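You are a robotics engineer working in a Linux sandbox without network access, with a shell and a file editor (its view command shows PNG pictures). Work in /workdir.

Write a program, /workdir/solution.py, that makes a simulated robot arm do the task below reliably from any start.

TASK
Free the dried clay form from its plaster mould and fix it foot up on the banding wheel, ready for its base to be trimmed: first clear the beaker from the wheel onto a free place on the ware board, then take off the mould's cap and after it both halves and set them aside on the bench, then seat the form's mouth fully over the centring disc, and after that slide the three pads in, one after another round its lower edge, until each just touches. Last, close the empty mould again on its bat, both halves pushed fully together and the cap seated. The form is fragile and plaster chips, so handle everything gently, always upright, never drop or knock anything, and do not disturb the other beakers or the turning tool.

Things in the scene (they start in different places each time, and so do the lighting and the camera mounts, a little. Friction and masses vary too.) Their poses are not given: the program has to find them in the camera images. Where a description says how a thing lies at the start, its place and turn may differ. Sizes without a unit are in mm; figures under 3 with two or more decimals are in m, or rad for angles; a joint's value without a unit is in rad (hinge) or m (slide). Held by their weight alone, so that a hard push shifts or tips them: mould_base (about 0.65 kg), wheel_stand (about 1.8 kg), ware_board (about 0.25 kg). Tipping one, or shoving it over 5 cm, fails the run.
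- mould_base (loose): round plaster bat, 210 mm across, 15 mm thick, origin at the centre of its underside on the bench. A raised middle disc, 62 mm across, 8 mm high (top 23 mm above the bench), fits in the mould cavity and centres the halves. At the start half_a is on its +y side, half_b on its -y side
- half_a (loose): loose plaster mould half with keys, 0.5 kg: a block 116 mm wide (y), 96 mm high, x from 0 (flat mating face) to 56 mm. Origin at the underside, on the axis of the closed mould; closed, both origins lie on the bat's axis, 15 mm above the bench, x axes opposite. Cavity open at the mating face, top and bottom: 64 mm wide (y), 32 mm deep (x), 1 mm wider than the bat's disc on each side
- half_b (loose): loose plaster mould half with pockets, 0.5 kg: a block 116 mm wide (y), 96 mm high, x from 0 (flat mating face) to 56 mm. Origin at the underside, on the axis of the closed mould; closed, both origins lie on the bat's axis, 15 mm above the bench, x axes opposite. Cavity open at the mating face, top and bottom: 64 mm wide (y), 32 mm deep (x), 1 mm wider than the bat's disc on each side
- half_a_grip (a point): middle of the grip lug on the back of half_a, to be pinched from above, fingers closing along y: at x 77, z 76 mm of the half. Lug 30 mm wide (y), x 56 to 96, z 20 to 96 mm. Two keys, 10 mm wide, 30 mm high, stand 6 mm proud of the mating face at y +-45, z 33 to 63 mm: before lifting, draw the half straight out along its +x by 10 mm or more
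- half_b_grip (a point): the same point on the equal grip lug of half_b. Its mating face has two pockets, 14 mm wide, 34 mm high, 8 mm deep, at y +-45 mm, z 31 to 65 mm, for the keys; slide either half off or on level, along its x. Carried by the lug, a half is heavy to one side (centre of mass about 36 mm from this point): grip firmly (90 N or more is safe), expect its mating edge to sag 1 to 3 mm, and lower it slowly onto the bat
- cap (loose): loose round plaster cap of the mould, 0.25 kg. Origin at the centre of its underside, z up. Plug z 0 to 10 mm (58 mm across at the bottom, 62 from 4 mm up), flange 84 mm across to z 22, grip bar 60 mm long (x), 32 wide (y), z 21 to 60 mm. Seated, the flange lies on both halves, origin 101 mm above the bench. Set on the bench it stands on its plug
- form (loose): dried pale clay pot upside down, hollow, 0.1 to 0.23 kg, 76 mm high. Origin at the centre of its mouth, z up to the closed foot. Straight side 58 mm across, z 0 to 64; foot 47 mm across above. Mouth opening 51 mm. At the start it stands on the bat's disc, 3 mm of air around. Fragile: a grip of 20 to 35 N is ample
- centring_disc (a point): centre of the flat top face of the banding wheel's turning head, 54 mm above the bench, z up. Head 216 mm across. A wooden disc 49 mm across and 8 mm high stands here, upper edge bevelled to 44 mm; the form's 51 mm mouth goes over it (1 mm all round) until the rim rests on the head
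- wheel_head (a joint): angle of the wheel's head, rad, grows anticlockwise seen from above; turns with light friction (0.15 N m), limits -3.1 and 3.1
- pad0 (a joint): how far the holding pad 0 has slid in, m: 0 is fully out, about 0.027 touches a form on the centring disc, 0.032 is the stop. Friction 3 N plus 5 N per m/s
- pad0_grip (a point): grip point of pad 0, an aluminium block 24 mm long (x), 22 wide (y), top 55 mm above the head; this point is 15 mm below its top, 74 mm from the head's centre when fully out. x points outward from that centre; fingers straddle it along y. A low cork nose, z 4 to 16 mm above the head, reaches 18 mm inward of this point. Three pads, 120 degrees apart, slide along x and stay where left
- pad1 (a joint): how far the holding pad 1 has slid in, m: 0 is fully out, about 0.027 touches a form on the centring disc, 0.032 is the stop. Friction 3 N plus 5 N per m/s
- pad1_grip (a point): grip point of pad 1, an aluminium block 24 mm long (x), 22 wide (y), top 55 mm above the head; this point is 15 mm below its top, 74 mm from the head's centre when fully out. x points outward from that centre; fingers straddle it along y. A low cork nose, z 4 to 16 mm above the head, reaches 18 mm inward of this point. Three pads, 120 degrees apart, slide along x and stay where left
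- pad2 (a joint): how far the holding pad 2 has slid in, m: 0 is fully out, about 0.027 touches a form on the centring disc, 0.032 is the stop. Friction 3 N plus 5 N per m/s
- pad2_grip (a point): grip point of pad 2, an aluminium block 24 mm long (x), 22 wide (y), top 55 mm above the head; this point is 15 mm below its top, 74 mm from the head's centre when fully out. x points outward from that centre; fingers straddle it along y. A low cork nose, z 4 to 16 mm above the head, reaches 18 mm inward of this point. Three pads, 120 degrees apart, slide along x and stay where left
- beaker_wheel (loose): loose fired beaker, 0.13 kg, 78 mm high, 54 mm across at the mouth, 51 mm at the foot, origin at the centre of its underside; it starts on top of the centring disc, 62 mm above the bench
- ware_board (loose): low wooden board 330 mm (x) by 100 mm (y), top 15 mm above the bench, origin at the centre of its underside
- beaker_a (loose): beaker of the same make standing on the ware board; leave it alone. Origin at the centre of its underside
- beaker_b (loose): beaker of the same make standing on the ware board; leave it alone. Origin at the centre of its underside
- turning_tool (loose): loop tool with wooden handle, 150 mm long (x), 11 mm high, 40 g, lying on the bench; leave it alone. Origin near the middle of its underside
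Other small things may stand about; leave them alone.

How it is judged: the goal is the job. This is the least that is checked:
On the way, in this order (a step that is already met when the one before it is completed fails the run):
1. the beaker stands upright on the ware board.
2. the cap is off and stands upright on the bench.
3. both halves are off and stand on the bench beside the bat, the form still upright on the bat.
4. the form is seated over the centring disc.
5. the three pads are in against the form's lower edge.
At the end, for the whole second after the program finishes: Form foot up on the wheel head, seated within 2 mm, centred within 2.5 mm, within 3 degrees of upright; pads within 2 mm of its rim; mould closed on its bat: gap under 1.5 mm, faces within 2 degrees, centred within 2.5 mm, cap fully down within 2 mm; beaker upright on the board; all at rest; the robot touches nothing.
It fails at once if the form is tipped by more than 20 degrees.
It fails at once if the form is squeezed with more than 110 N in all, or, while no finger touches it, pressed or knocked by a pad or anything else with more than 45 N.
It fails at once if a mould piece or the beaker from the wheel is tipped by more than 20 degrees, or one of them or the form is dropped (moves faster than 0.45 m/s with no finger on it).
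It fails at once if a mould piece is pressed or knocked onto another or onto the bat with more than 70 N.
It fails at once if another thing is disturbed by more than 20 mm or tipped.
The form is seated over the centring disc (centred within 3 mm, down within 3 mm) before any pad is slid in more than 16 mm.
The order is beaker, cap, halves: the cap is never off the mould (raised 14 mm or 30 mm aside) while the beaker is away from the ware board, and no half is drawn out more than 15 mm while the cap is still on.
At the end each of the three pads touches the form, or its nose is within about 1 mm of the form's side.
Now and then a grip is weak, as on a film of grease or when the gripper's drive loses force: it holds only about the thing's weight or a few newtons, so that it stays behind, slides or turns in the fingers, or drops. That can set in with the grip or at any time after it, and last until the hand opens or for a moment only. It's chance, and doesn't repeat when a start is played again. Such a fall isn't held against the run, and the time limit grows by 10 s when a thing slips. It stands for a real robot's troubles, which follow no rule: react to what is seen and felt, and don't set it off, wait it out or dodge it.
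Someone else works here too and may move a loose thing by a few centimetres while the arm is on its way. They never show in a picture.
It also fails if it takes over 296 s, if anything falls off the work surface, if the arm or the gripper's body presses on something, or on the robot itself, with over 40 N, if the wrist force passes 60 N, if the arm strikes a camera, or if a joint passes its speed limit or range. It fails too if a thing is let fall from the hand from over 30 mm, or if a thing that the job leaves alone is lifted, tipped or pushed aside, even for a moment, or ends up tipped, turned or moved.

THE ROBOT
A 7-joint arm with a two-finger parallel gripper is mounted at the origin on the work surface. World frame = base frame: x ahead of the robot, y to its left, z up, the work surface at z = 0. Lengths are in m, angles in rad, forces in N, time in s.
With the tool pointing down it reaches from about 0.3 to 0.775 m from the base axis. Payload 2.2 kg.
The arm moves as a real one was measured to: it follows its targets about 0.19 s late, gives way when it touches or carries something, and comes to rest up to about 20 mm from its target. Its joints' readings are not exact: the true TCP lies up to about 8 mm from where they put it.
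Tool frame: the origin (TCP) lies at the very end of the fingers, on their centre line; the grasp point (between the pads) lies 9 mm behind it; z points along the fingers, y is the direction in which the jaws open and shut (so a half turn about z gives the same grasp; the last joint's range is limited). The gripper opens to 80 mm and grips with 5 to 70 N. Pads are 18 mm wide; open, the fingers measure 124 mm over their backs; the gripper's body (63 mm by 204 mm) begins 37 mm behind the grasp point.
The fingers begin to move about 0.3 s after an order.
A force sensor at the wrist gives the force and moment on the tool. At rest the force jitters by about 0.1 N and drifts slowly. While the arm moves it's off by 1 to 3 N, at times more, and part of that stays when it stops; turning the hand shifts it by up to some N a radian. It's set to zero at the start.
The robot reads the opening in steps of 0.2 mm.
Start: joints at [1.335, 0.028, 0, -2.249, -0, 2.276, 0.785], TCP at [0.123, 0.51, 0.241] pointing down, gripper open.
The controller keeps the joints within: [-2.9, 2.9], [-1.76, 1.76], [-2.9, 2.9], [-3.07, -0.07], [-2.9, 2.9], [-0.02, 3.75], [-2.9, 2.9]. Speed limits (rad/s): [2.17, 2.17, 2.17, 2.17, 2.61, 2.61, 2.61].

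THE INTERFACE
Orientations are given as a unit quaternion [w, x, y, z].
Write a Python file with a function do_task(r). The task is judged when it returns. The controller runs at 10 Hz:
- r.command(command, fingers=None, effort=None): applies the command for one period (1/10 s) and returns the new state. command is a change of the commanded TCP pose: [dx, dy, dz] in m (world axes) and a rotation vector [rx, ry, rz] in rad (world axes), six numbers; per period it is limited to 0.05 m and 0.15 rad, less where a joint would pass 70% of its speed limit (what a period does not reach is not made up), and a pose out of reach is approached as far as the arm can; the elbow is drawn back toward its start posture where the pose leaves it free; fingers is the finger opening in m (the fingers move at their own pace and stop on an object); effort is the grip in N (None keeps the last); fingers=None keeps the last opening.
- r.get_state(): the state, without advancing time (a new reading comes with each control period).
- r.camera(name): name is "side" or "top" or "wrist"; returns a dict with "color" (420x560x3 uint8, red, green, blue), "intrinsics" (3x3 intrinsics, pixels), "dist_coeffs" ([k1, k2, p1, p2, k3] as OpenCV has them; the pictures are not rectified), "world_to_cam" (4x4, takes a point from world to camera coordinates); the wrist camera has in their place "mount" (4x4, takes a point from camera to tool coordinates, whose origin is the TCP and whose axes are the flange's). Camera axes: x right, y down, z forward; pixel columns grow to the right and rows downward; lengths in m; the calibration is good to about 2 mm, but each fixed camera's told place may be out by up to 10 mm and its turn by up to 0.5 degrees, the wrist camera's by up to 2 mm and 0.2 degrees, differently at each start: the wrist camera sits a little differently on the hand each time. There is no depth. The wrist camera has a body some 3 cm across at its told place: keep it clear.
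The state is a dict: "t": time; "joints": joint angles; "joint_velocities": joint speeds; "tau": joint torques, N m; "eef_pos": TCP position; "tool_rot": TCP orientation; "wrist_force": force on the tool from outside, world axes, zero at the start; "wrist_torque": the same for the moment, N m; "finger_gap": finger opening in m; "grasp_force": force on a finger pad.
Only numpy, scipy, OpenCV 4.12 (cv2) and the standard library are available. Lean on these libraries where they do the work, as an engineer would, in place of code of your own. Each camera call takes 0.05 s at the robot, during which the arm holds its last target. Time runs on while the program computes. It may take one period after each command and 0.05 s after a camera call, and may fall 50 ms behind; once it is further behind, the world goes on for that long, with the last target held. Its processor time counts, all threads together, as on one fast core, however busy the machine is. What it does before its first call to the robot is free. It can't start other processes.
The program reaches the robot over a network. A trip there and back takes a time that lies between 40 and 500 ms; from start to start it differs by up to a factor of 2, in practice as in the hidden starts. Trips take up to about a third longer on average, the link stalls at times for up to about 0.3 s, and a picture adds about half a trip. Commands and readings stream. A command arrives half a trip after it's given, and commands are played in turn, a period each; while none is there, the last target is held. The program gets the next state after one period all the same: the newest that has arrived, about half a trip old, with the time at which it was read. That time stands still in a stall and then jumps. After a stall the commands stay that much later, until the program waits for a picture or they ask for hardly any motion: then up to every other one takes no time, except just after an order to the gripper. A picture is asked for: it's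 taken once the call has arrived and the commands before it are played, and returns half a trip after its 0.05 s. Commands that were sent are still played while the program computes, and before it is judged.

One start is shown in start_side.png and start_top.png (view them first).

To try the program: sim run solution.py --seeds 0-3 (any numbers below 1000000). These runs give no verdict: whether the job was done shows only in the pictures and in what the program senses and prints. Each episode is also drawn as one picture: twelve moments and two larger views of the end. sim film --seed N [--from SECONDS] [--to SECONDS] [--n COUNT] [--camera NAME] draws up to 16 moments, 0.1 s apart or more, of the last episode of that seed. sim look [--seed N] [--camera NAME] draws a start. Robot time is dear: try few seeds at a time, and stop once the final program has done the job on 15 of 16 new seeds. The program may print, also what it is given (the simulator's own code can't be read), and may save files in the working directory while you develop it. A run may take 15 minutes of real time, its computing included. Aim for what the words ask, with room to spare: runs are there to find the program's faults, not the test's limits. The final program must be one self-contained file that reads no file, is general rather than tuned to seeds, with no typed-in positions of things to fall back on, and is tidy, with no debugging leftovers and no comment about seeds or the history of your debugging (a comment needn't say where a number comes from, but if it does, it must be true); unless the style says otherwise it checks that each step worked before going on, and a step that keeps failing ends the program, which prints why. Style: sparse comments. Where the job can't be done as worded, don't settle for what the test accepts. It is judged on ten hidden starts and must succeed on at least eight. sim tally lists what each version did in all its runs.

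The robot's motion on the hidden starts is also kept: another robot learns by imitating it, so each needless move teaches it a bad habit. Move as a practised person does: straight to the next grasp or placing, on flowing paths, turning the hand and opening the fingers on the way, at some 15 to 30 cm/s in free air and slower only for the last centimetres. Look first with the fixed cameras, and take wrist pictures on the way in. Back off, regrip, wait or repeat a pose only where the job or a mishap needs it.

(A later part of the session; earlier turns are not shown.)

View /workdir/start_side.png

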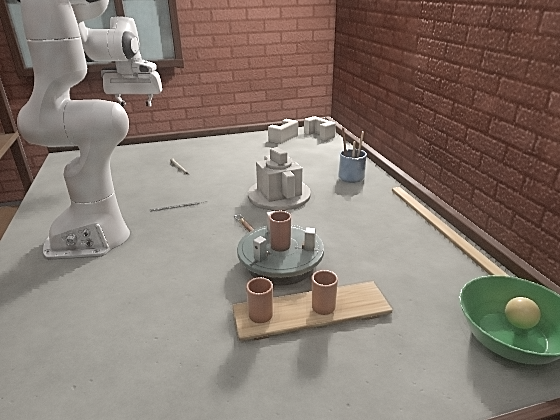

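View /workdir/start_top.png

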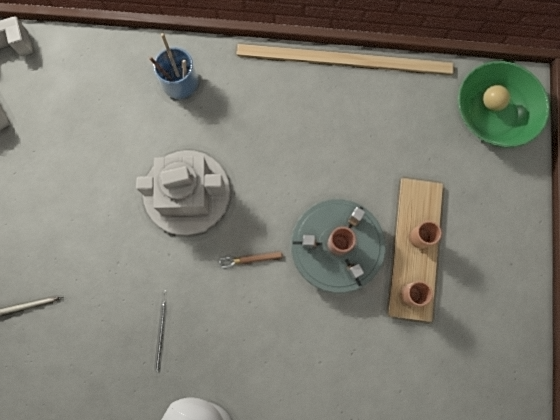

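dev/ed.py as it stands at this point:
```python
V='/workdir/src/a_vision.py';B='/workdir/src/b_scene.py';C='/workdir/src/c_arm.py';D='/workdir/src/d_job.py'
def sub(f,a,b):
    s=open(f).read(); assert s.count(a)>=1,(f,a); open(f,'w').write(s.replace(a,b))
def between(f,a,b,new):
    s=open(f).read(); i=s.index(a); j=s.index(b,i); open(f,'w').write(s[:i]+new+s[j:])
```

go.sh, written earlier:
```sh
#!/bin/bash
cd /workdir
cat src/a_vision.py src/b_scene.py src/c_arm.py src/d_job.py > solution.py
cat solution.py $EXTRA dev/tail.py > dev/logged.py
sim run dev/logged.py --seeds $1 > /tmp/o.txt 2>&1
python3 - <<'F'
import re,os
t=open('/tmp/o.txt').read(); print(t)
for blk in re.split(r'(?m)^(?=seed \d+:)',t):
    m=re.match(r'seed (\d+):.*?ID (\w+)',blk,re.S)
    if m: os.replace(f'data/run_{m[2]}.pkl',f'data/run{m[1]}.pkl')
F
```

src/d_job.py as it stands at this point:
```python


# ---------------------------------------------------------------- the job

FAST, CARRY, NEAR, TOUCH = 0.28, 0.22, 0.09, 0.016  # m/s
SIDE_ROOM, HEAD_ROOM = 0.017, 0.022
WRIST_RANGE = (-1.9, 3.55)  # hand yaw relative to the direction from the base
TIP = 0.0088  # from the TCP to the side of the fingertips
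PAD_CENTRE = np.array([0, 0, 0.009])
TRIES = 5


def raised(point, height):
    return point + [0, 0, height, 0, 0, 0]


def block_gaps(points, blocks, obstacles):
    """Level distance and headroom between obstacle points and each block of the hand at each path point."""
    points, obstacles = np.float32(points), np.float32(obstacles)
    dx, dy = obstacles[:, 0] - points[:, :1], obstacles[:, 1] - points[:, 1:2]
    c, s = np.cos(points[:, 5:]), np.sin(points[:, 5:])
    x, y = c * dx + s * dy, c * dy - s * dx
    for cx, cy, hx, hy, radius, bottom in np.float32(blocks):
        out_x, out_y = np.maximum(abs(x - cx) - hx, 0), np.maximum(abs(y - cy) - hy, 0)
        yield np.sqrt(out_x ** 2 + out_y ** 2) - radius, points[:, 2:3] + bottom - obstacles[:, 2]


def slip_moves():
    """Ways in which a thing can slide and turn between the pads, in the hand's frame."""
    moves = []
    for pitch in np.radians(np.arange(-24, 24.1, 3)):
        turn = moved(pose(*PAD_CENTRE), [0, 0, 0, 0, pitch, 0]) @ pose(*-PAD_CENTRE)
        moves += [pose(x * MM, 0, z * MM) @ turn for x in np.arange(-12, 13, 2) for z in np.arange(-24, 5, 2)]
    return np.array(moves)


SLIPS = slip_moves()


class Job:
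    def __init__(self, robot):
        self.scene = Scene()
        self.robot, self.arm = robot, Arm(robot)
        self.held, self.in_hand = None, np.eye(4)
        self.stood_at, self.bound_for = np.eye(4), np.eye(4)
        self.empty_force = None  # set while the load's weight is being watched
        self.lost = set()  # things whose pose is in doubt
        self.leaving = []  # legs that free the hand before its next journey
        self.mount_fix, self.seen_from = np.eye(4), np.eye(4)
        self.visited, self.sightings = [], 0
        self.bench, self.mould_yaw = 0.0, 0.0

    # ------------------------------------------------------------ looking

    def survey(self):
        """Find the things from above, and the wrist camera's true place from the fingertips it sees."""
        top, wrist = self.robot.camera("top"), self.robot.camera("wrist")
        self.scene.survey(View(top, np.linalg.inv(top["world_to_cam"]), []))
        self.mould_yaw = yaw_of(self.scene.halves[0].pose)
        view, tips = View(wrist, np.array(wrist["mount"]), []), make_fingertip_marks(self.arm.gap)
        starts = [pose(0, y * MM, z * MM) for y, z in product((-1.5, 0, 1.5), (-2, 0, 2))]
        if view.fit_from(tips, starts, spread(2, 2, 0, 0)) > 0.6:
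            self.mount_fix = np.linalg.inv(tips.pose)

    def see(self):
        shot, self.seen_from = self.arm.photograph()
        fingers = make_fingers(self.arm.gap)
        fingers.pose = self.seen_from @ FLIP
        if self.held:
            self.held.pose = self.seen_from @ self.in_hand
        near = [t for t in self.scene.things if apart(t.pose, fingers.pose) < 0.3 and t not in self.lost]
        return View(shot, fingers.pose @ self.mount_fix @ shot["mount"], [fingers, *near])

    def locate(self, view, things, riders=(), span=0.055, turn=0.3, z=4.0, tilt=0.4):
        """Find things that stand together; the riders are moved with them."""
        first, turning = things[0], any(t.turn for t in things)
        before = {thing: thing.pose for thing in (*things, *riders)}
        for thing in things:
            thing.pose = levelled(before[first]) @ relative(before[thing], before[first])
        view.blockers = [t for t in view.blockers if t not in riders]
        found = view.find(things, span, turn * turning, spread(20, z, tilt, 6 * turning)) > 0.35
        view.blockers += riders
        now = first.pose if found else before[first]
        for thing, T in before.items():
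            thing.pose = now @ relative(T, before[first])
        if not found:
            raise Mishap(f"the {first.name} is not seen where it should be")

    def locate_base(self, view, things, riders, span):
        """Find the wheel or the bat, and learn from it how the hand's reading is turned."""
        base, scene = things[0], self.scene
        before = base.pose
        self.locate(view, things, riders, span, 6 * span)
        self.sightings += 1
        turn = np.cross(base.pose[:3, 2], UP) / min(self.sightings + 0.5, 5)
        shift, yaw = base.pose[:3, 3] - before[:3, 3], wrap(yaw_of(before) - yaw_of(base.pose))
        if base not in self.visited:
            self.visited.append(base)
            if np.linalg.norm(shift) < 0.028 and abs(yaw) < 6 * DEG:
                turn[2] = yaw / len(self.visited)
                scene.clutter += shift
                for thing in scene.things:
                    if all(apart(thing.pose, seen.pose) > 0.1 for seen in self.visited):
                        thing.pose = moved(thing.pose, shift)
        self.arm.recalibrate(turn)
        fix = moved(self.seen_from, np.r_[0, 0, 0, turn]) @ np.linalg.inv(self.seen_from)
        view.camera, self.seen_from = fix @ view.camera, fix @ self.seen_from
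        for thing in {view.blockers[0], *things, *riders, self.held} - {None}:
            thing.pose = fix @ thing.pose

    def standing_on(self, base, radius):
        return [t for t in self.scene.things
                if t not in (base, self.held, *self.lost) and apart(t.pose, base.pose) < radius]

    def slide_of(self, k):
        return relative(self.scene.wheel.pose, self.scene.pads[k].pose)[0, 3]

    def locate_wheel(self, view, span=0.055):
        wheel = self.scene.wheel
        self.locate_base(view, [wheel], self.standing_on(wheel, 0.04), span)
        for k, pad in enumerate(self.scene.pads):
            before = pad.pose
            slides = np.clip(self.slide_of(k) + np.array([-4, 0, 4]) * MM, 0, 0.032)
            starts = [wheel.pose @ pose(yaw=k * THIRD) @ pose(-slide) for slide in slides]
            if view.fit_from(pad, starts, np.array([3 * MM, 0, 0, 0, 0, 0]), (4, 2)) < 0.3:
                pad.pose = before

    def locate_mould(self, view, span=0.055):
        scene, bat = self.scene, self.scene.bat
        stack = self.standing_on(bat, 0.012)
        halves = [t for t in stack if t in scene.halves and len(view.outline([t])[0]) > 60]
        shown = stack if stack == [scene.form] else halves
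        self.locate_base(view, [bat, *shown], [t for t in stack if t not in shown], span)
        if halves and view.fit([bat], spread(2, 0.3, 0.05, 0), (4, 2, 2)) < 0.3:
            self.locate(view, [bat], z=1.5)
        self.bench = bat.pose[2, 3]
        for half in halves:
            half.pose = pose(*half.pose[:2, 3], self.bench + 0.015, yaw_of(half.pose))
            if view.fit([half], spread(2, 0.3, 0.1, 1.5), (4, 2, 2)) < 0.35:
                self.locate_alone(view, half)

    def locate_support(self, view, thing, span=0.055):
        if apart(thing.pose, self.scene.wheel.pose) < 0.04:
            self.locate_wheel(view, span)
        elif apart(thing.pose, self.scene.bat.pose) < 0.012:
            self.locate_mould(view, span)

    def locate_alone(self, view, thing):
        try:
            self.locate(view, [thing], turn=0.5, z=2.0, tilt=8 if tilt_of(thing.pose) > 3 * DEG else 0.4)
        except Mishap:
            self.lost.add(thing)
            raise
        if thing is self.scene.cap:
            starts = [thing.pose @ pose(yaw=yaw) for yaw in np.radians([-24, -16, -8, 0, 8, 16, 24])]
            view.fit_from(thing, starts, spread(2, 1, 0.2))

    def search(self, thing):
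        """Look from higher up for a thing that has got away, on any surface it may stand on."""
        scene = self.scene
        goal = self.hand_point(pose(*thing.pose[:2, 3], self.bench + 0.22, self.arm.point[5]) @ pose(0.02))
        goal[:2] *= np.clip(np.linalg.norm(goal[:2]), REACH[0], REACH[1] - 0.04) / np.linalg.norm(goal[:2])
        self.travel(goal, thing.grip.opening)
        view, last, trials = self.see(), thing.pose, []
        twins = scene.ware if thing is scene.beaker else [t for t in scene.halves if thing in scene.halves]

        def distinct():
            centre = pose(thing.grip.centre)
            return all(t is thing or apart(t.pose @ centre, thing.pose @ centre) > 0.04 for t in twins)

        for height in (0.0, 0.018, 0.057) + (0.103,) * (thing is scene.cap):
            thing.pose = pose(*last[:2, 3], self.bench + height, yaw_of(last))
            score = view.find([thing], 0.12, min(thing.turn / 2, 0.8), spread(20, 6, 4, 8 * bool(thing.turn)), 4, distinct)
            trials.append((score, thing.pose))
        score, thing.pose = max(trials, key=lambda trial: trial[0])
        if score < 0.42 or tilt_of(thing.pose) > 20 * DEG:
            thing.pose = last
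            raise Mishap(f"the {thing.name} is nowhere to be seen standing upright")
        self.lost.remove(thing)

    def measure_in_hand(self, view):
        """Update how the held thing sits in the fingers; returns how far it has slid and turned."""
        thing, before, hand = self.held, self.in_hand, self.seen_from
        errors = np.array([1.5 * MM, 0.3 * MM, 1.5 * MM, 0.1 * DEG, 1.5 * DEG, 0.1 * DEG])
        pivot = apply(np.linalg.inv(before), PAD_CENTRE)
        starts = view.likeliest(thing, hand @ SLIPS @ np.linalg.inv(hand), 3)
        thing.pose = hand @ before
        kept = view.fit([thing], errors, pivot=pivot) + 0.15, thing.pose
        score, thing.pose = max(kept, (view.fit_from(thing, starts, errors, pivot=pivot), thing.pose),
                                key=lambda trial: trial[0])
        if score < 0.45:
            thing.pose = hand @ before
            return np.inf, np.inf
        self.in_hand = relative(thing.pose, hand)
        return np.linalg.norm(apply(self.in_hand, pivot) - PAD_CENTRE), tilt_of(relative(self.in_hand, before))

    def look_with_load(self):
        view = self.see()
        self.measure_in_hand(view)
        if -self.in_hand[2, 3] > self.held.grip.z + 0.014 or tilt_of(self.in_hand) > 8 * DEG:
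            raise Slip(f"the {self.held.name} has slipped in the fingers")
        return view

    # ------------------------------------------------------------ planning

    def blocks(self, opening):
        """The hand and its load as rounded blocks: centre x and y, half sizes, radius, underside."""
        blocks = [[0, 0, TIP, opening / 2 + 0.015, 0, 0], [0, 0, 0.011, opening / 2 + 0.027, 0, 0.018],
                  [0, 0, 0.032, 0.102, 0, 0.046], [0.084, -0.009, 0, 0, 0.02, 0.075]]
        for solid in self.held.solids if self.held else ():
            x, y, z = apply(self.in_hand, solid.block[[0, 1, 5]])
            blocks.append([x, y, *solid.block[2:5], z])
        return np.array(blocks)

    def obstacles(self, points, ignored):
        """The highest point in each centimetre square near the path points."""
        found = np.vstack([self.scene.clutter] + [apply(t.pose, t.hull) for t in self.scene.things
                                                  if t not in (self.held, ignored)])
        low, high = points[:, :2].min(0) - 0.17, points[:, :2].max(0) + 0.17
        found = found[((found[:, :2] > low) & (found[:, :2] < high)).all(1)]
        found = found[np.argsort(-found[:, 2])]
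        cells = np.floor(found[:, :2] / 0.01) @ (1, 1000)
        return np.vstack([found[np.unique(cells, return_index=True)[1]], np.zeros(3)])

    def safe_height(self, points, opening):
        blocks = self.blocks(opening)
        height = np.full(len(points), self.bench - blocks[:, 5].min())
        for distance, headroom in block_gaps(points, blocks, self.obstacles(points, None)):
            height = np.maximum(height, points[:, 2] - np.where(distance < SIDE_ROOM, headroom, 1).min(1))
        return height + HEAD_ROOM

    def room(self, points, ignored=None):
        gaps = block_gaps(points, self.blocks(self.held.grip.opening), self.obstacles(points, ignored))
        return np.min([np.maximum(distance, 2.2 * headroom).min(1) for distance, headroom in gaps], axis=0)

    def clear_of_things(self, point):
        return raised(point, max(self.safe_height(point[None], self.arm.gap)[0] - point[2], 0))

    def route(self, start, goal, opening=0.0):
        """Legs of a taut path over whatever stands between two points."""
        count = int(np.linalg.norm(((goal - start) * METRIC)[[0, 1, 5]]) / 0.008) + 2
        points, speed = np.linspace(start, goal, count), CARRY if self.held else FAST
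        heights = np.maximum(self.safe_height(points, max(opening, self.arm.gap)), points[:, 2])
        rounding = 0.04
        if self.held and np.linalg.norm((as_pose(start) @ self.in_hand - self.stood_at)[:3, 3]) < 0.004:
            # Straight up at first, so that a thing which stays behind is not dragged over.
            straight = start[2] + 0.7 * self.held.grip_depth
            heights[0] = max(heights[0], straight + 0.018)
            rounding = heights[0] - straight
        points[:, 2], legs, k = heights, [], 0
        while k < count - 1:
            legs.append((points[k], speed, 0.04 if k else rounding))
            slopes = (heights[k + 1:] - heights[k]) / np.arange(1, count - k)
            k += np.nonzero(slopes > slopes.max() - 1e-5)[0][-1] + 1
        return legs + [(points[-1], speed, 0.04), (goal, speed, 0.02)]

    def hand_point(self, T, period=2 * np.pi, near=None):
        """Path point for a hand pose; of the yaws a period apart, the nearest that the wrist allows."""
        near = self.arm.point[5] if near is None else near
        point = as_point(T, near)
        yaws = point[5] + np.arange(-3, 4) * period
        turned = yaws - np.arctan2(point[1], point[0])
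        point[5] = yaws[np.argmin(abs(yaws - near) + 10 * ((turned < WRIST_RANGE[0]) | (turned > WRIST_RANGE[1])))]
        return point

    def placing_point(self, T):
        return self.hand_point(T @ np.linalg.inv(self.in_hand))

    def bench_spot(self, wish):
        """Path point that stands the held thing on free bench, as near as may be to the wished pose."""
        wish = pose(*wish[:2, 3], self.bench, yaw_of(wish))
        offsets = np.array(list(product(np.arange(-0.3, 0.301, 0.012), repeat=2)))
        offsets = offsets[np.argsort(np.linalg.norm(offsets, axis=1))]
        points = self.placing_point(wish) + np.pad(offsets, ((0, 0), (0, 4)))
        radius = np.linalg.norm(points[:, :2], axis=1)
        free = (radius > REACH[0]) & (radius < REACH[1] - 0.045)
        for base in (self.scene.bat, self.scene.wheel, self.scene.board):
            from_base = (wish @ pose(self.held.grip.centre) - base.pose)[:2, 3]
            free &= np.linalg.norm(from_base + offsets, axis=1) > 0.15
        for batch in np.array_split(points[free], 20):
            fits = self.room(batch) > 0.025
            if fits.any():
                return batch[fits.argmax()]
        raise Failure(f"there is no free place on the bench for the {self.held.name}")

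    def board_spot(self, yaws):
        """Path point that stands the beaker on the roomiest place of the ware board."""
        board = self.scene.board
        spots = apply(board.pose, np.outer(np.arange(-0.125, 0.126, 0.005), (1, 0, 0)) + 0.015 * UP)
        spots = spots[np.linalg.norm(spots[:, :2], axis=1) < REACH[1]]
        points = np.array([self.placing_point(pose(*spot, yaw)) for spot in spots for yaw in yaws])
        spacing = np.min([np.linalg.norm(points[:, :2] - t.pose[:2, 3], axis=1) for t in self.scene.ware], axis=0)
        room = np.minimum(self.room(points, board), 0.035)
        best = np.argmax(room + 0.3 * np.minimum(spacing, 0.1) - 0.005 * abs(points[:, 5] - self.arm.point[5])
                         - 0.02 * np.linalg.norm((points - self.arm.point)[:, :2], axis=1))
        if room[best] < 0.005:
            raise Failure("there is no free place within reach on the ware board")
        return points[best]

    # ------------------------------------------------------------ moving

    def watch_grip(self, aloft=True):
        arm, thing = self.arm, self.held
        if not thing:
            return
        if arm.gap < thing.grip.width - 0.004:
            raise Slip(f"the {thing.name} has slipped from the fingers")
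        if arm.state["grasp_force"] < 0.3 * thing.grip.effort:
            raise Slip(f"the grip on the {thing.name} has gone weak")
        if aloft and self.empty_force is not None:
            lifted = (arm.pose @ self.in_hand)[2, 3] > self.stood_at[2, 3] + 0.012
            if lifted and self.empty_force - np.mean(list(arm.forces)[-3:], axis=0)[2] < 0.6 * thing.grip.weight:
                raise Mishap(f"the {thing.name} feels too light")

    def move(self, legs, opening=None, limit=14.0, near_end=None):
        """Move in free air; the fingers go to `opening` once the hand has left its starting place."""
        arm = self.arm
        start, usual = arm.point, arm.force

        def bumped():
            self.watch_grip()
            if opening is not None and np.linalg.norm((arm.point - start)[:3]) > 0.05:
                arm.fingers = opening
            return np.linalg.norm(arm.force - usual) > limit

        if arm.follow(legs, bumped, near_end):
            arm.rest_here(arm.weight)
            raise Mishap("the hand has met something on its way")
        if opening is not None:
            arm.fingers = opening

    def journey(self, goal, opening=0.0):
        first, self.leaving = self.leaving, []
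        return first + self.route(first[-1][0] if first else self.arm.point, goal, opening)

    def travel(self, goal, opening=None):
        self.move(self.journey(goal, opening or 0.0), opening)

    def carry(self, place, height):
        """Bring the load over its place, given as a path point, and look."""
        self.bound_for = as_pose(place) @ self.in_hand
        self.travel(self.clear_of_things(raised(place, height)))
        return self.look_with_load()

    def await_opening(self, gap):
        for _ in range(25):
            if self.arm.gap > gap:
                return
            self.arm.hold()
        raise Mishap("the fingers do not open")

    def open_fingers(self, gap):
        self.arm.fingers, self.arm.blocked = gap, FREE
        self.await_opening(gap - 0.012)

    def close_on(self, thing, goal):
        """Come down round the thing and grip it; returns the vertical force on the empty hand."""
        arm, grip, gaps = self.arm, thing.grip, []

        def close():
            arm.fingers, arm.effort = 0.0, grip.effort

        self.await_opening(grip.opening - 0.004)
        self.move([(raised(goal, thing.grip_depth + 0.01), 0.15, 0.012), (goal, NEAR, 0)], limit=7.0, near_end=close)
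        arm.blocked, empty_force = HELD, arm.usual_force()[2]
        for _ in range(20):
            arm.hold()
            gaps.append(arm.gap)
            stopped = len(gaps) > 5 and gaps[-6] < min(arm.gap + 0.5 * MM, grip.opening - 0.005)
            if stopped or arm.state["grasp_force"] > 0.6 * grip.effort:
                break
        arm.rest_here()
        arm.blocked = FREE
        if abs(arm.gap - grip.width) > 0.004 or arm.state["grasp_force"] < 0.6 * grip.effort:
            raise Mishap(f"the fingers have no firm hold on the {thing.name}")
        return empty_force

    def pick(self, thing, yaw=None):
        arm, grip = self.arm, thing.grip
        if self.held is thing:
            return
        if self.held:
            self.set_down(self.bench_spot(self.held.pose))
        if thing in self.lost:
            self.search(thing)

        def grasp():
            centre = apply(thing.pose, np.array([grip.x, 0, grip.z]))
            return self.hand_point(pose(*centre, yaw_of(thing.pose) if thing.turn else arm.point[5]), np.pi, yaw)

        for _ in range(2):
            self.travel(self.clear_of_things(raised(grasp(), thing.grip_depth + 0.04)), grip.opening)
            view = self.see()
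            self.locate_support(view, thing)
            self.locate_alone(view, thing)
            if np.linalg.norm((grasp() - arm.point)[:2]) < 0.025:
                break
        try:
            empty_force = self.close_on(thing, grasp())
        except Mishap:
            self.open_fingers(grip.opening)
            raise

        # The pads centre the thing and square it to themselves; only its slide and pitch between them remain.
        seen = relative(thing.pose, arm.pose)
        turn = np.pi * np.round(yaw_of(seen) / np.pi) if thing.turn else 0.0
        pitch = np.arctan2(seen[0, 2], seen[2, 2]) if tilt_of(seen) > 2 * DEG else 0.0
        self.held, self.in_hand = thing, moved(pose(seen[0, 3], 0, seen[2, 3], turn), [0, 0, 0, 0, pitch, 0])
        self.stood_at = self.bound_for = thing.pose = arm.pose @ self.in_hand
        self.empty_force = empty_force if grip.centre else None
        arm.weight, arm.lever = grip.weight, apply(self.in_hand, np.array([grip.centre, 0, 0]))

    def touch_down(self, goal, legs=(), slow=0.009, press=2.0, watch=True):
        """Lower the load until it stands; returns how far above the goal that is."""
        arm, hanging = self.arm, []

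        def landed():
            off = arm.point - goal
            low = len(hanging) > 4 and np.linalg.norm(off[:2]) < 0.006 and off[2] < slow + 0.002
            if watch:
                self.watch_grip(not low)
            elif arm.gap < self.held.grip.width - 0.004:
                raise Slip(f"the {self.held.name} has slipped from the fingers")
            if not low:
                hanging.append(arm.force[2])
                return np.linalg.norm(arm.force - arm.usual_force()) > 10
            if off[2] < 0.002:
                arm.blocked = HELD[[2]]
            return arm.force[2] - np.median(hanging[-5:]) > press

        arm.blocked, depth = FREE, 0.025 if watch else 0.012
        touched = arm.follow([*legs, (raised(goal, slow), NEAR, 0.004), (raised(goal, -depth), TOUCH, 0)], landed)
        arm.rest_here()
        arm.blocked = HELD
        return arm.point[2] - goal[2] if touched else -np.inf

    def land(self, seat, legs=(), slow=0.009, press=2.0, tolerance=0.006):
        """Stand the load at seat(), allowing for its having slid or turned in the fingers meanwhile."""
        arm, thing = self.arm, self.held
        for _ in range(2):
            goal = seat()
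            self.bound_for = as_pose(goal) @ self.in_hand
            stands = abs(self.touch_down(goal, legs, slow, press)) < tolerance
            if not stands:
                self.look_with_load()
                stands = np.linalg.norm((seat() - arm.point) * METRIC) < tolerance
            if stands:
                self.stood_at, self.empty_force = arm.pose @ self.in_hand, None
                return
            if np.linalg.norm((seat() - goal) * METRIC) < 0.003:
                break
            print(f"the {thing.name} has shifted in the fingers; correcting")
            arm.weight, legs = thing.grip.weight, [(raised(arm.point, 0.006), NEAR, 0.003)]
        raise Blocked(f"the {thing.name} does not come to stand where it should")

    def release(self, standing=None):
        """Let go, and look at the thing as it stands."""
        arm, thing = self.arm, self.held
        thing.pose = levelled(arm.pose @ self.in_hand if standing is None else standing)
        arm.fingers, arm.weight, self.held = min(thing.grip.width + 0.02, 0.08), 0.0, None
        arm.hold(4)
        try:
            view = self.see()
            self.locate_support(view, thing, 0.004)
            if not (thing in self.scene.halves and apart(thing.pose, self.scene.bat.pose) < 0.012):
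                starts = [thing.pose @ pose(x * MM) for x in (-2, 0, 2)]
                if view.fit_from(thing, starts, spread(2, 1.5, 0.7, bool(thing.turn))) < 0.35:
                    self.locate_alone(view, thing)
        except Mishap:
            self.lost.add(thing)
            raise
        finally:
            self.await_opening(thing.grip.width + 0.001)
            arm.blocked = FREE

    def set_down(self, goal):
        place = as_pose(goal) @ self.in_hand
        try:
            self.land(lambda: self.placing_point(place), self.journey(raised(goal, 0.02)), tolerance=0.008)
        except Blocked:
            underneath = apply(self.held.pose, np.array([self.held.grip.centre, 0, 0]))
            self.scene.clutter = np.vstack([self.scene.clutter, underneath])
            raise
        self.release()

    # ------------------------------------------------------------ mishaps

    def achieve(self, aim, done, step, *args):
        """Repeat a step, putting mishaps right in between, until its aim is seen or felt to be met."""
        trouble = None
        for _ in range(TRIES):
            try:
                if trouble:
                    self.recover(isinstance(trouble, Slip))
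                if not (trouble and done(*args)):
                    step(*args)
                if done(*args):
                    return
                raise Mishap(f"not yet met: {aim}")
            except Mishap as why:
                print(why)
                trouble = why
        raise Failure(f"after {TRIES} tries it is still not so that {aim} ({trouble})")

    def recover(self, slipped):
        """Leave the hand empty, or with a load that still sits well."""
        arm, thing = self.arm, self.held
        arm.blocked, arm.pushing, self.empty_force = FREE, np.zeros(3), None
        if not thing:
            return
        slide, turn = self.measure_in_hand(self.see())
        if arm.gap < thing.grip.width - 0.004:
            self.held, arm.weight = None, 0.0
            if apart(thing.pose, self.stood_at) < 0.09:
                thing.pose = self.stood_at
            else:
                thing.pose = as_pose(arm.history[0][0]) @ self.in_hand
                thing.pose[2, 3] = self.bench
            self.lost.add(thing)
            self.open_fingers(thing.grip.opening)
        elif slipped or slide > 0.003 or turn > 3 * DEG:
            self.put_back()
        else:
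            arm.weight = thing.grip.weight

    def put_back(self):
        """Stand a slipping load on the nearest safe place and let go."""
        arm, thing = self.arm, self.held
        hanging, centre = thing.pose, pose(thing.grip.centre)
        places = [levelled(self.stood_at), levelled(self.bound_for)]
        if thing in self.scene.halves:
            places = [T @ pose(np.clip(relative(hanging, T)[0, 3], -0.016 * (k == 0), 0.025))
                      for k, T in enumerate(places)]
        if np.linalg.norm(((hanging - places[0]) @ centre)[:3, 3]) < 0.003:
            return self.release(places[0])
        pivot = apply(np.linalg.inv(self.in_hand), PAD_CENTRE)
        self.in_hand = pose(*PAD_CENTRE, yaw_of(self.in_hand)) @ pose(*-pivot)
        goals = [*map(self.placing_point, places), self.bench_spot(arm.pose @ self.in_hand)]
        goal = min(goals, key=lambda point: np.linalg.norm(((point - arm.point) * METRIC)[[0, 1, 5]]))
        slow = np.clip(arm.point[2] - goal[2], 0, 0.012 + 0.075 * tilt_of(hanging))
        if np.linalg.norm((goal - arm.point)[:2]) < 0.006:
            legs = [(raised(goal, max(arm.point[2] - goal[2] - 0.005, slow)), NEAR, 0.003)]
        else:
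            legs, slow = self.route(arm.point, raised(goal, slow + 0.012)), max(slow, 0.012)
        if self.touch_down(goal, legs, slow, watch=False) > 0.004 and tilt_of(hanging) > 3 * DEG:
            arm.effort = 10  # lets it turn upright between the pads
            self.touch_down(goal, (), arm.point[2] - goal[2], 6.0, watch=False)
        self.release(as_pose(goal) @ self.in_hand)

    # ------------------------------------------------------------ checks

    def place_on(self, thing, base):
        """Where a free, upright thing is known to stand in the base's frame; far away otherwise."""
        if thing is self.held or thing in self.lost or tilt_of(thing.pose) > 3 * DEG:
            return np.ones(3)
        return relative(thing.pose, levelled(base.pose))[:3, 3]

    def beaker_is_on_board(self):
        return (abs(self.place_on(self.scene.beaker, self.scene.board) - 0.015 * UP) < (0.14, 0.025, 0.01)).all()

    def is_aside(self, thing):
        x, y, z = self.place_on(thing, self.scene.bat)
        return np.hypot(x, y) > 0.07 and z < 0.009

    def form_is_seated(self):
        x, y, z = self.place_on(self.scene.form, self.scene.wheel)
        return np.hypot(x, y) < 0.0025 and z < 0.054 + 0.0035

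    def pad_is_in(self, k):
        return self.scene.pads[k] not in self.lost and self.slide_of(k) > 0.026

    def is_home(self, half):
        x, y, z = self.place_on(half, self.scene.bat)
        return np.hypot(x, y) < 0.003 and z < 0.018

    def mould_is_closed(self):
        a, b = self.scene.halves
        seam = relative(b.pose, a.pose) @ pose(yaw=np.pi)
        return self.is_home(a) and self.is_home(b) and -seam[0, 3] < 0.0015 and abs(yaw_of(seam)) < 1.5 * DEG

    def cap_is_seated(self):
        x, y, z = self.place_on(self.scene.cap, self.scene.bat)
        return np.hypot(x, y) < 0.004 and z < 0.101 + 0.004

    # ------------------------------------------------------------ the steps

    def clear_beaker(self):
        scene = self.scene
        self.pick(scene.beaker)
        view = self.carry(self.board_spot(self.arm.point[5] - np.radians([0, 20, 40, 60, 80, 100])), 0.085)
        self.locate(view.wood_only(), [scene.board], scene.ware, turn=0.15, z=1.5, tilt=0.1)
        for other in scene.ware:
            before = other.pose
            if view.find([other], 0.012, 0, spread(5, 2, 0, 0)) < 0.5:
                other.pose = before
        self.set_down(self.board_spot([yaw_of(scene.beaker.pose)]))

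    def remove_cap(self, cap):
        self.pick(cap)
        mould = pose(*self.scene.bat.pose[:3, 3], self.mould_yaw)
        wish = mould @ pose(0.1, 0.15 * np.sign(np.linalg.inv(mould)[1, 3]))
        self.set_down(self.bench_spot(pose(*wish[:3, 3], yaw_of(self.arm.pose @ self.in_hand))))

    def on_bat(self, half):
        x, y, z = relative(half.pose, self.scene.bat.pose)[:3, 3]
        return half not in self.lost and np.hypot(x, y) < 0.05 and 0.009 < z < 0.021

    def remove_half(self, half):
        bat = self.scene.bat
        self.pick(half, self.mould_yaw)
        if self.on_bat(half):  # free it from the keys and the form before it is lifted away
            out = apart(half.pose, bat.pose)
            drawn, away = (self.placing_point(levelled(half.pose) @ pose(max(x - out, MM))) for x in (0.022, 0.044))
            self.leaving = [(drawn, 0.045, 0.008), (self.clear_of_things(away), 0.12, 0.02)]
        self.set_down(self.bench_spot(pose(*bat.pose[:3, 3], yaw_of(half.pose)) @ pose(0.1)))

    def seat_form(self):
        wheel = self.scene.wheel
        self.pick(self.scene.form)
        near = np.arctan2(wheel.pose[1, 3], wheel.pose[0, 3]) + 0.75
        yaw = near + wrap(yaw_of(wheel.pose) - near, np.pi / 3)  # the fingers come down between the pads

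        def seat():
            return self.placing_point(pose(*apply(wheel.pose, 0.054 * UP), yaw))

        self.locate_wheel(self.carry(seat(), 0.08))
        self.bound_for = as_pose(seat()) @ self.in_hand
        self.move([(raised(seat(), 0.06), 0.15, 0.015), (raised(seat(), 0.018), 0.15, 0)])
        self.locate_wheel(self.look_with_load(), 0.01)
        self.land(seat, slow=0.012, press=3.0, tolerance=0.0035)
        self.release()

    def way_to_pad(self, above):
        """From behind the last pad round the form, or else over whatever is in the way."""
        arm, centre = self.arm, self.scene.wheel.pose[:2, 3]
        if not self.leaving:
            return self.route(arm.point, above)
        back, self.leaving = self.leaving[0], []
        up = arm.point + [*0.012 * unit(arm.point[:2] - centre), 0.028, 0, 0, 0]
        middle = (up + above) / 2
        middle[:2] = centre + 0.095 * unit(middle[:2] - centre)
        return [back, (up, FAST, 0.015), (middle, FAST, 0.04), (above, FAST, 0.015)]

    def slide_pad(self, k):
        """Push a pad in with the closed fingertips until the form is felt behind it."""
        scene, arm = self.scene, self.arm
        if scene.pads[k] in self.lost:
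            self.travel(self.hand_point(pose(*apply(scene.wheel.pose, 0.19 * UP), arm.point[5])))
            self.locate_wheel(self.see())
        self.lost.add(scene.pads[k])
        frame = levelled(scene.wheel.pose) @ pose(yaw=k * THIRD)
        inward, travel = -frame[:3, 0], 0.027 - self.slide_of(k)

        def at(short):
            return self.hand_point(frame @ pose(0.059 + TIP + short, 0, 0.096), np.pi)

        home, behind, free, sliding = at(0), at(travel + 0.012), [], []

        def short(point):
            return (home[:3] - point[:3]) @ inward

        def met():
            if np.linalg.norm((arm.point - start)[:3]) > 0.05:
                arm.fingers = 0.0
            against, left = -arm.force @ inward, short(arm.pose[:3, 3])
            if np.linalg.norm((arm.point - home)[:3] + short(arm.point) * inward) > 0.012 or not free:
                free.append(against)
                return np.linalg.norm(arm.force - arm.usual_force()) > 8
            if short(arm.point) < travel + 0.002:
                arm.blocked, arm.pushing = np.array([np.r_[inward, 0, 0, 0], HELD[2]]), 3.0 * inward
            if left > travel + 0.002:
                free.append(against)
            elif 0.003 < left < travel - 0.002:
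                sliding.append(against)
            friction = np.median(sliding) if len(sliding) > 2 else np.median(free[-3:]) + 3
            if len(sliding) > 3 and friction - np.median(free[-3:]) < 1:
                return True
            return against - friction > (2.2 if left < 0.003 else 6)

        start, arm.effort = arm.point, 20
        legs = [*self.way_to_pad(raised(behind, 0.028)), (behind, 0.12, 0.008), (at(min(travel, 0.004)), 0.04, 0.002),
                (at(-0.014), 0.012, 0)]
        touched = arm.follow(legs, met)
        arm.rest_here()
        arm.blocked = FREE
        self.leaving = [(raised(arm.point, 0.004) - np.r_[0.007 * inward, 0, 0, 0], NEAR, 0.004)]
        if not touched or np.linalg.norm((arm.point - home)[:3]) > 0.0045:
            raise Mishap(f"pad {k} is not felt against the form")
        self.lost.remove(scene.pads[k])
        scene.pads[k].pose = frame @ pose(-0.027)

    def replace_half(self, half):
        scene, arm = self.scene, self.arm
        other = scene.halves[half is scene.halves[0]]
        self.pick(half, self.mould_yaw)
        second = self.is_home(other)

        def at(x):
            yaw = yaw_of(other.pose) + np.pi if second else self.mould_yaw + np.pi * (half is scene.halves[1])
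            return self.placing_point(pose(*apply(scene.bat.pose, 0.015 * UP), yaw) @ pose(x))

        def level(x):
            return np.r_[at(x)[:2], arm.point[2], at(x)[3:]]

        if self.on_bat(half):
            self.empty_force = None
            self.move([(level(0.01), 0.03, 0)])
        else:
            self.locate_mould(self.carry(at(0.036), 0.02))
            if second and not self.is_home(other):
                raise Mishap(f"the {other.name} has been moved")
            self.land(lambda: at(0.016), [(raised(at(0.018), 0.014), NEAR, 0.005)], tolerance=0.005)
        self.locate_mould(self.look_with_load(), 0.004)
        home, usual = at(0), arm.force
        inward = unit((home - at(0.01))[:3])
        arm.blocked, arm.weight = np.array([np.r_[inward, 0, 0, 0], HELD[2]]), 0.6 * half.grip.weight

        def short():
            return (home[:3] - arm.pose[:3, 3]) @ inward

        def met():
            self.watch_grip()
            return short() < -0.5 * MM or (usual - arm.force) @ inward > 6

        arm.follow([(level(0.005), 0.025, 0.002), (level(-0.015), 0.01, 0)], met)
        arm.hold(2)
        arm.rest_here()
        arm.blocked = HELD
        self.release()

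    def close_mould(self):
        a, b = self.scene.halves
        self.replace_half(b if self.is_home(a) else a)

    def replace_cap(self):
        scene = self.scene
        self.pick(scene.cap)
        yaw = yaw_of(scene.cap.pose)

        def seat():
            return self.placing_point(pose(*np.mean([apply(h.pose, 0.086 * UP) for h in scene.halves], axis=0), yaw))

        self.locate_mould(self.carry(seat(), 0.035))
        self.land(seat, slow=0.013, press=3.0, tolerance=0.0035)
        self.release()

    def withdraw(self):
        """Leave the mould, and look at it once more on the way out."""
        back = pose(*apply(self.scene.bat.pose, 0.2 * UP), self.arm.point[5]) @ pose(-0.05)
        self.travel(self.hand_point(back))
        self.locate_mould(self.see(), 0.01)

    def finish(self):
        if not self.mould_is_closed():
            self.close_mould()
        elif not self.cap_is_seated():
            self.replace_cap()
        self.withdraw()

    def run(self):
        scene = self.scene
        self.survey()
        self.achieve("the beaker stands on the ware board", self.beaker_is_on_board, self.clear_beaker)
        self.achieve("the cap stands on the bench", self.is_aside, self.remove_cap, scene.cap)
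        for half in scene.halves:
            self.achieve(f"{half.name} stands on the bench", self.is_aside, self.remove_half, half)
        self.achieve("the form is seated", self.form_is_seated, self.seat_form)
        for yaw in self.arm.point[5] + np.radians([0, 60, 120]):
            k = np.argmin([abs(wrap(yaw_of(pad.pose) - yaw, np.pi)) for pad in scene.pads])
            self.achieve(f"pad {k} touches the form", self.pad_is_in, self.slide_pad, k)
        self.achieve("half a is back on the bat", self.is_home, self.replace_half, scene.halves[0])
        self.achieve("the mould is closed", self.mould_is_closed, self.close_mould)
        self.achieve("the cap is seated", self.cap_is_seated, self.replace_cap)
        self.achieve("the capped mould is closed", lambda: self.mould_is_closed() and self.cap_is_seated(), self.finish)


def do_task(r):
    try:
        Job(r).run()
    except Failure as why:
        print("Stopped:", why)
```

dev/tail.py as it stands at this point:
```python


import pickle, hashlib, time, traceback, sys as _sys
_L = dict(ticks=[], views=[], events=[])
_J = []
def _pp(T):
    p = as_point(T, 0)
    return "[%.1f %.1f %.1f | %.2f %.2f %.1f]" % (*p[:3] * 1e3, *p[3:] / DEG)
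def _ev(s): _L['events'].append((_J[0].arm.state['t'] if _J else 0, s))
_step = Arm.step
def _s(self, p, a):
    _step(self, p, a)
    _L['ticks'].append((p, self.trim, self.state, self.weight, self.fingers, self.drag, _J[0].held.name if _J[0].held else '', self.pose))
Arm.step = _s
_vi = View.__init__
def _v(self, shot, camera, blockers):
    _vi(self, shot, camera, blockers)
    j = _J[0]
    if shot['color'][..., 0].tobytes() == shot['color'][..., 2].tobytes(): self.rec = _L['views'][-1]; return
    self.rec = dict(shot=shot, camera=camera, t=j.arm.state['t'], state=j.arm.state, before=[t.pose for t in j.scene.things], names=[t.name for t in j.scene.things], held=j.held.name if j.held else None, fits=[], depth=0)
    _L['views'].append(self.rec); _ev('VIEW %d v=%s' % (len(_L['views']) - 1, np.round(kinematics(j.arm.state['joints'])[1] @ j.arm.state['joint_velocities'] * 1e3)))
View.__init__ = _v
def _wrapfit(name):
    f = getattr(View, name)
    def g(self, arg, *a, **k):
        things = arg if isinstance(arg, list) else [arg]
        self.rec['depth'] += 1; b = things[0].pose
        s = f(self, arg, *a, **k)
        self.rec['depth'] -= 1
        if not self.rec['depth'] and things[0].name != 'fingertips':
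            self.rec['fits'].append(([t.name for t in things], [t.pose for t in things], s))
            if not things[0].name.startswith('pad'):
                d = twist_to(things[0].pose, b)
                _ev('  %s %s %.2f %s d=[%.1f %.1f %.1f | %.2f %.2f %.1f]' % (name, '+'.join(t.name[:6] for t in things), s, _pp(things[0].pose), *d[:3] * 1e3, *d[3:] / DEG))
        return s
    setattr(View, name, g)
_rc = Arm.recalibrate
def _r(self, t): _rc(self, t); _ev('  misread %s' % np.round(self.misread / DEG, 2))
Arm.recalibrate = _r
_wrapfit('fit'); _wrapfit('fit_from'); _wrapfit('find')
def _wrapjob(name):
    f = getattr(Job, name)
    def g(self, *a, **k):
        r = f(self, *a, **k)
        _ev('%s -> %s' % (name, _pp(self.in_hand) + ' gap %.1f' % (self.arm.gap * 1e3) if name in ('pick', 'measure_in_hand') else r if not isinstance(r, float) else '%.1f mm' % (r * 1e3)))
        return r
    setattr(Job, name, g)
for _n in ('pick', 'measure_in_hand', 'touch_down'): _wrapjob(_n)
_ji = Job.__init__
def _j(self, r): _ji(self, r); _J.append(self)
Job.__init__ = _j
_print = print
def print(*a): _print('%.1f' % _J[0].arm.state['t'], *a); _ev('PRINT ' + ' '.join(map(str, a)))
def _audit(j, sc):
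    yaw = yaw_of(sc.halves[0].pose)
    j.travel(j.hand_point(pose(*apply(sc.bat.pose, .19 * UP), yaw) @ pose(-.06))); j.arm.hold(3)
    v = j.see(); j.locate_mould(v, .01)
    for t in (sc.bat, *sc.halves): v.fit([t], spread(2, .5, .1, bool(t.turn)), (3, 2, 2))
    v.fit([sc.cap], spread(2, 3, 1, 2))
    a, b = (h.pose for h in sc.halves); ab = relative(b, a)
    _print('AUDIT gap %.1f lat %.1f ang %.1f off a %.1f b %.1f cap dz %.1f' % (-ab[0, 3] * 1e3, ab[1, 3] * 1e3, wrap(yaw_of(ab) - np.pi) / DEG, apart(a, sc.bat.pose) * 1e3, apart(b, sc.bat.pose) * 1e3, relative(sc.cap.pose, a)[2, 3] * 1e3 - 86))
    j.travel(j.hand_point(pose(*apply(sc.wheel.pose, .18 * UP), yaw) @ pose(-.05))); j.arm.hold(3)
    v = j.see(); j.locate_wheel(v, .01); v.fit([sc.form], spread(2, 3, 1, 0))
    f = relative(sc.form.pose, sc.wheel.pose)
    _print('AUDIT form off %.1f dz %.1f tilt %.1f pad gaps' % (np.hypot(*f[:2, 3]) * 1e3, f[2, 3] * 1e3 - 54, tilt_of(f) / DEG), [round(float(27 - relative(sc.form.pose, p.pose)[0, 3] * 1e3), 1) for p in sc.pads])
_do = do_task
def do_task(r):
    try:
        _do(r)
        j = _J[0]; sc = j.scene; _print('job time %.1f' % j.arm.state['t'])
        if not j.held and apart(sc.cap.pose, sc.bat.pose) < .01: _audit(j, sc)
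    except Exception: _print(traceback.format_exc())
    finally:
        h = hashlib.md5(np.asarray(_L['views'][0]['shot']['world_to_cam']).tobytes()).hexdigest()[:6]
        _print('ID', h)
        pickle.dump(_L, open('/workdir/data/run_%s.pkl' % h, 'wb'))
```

```bash
cd /workdir && python3 - <<'E'
import sys; sys.path.insert(0,'dev')
from ed import *
between(D,'''        places = [levelled(self.stood_at), levelled(self.bound_for)]''','''        if np.linalg.norm(((hanging - places[0])''','''        places = [levelled(self.stood_at), levelled(self.bound_for)]
        for k, place in enumerate(places):
            out = apart(place, self.scene.bat.pose)
            if thing in self.scene.halves and out < 0.04:  # anywhere along its way over the bat will do
                places[k] = place @ pose(np.clip(relative(hanging, place)[0, 3], -out, 0.04 - out))
''')
T='/workdir/dev/tail.py'
between(T,'def _audit(','    j.travel(j.hand_point(pose(*apply(sc.wheel','''def _audit(j, sc):
    yaw = yaw_of(sc.halves[0].pose)
    a, b = (h.pose for h in sc.halves); ab = relative(b, a)
    _print('FINAL gap %.1f lat %.1f ang %.1f off a %.1f b %.1f cap dz %.1f' % (-ab[0, 3] * 1e3, ab[1, 3] * 1e3, wrap(yaw_of(ab) - np.pi) / DEG, apart(a, sc.bat.pose) * 1e3, apart(b, sc.bat.pose) * 1e3, relative(sc.cap.pose, a)[2, 3] * 1e3 - 86))
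''')
sub(T,'_ji = Job.__init__','''_mc = Job.mould_is_closed
def _m(j):
    sc = j.scene; a, b = (h.pose for h in sc.halves); ab = relative(b, a)
    _ev('CLOSED? gap %.1f lat %.1f ang %.1f a %s b %s' % (-ab[0, 3] * 1e3, ab[1, 3] * 1e3, wrap(yaw_of(ab) - np.pi) / DEG, np.round(j.place_on(sc.halves[0], sc.bat) * 1e3, 1), np.round(j.place_on(sc.halves[1], sc.bat) * 1e3, 1)))
    return _mc(j)
Job.mould_is_closed = _m
def _chk(name, thing, base):
    f = getattr(Job, name)
    def g(j, *a):
        t = a[0] if a else getattr(j.scene, thing)
        _ev('CHECK %s %s %s tilt %.1f' % (name, t.name, np.round(j.place_on(t, getattr(j.scene, base)) * 1e3, 1), tilt_of(t.pose) / DEG)); return f(j, *a)
    setattr(Job, name, g)
_chk('beaker_is_on_board', 'beaker', 'board'); _chk('is_aside', '', 'bat'); _chk('form_is_seated', 'form', 'wheel'); _chk('cap_is_seated', 'cap', 'bat')
_sp = Job.slide_pad
def _p(j, k):
    s0 = j.slide_of(k)
    try: _sp(j, k)
    finally:
        r = relative(j.arm.pose, levelled(j.scene.wheel.pose) @ pose(yaw=k * THIRD))[:3, 3] * 1e3
        _ev('CHECK pad %d from %.1f: short %.1f lat %.1f z %.1f' % (k, s0 * 1e3, r[0] - 67.8, r[1], r[2] - 96))
Job.slide_pad = _p
_ji = Job.__init__''')
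E
dev/go.sh 3-3 | tail -20; python3 dev/show.py 3 ev | grep -E "CHECK|CLOSED|PRINT|touch_down"
```

```text
seed 3: ran (122.33 s, 5.39 s of it while the program computed)
  peaks (forces smoothed over 0.04 s; joint_speed as a share of its limit): {'wrist_N': 12.05, 'joint_speed': 0.42}
  printed:
    65.9 the half a feels too light
    91.0 not yet met: the mould is closed
    103.8 the cap has slipped from the fingers
    job time 117.9
    FINAL gap -0.4 lat -1.4 ang -0.8 off a 1.9 b 1.7 cap dz 0.5
    AUDIT form off 1.1 dz 0.7 tilt 0.7 pad gaps [-0.1, 1.9, 0.1]
    ID 1b3f44
seed 3 drawn, picture: /workdir/pics/film_36_3.png
1 run

11.6 touch_down -> -3.2 mm
12.3 CHECK beaker_is_on_board beaker [-3.8 -0.6 12.2] tilt 0.1
20.6 touch_down -> -2.0 mm
21.3 CHECK is_aside cap [127.6 171.5  -0.7] tilt 0.4
27.9 touch_down -> -0.1 mm
28.6 CHECK is_aside half a [136.8  -2.    1.5] tilt 0.2
36.0 touch_down -> 2.0 mm
36.6 CHECK is_aside half b [-129.  -143.2    1.9] tilt 0.5
47.1 touch_down -> 2.1 mm
47.8 CHECK form_is_seated form [ 0.6 -0.  55.7] tilt 0.7
51.4 CHECK pad 0 from 0.6: short -0.0 lat 0.3 z 0.2
55.7 CHECK pad 2 from 3.5: short -1.2 lat -0.2 z -0.9
59.5 CHECK pad 1 from 1.0: short 1.0 lat 0.9 z -1.3
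65.9 PRINT the half a feels too light
76.5 touch_down -> 1.2 mm
87.6 touch_down -> 1.4 mm
91.0 CLOSED? gap -2.9 lat 0.7 ang -0.2 a [-3.1  0.1 15. ] b [-0.2  0.8 15.2]
91.0 PRINT not yet met: the mould is closed
91.0 CLOSED? gap -2.9 lat 0.7 ang -0.2 a [-3.1  0.1 15. ] b [-0.2  0.8 15.2]
98.6 CLOSED? gap -2.4 lat 0.2 ang 0.3 a [-2.6  0.6 15.1] b [-0.2  0.8 15.2]
103.8 PRINT the cap has slipped from the fingers
105.1 CHECK cap_is_seated cap [1000. 1000. 1000.] tilt 0.1
115.4 touch_down -> 2.0 mm
116.2 CHECK cap_is_seated cap [ -2.2  -0.5 101.3] tilt 0.5
116.2 CLOSED? gap -1.1 lat -1.5 ang -0.0 a [-1.6  0.7 15.2] b [-0.5 -0.8 15.1]
116.2 CHECK cap_is_seated cap [ -2.2  -0.5 101.3] tilt 0.5
117.9 CLOSED? gap -0.4 lat -1.4 ang -0.8 a [-1.9  0.6 15. ] b [-1.5 -0.8 15. ]
117.9 CHECK cap_is_seated cap [ -2.   -0.3 101.5] tilt 0.3
```

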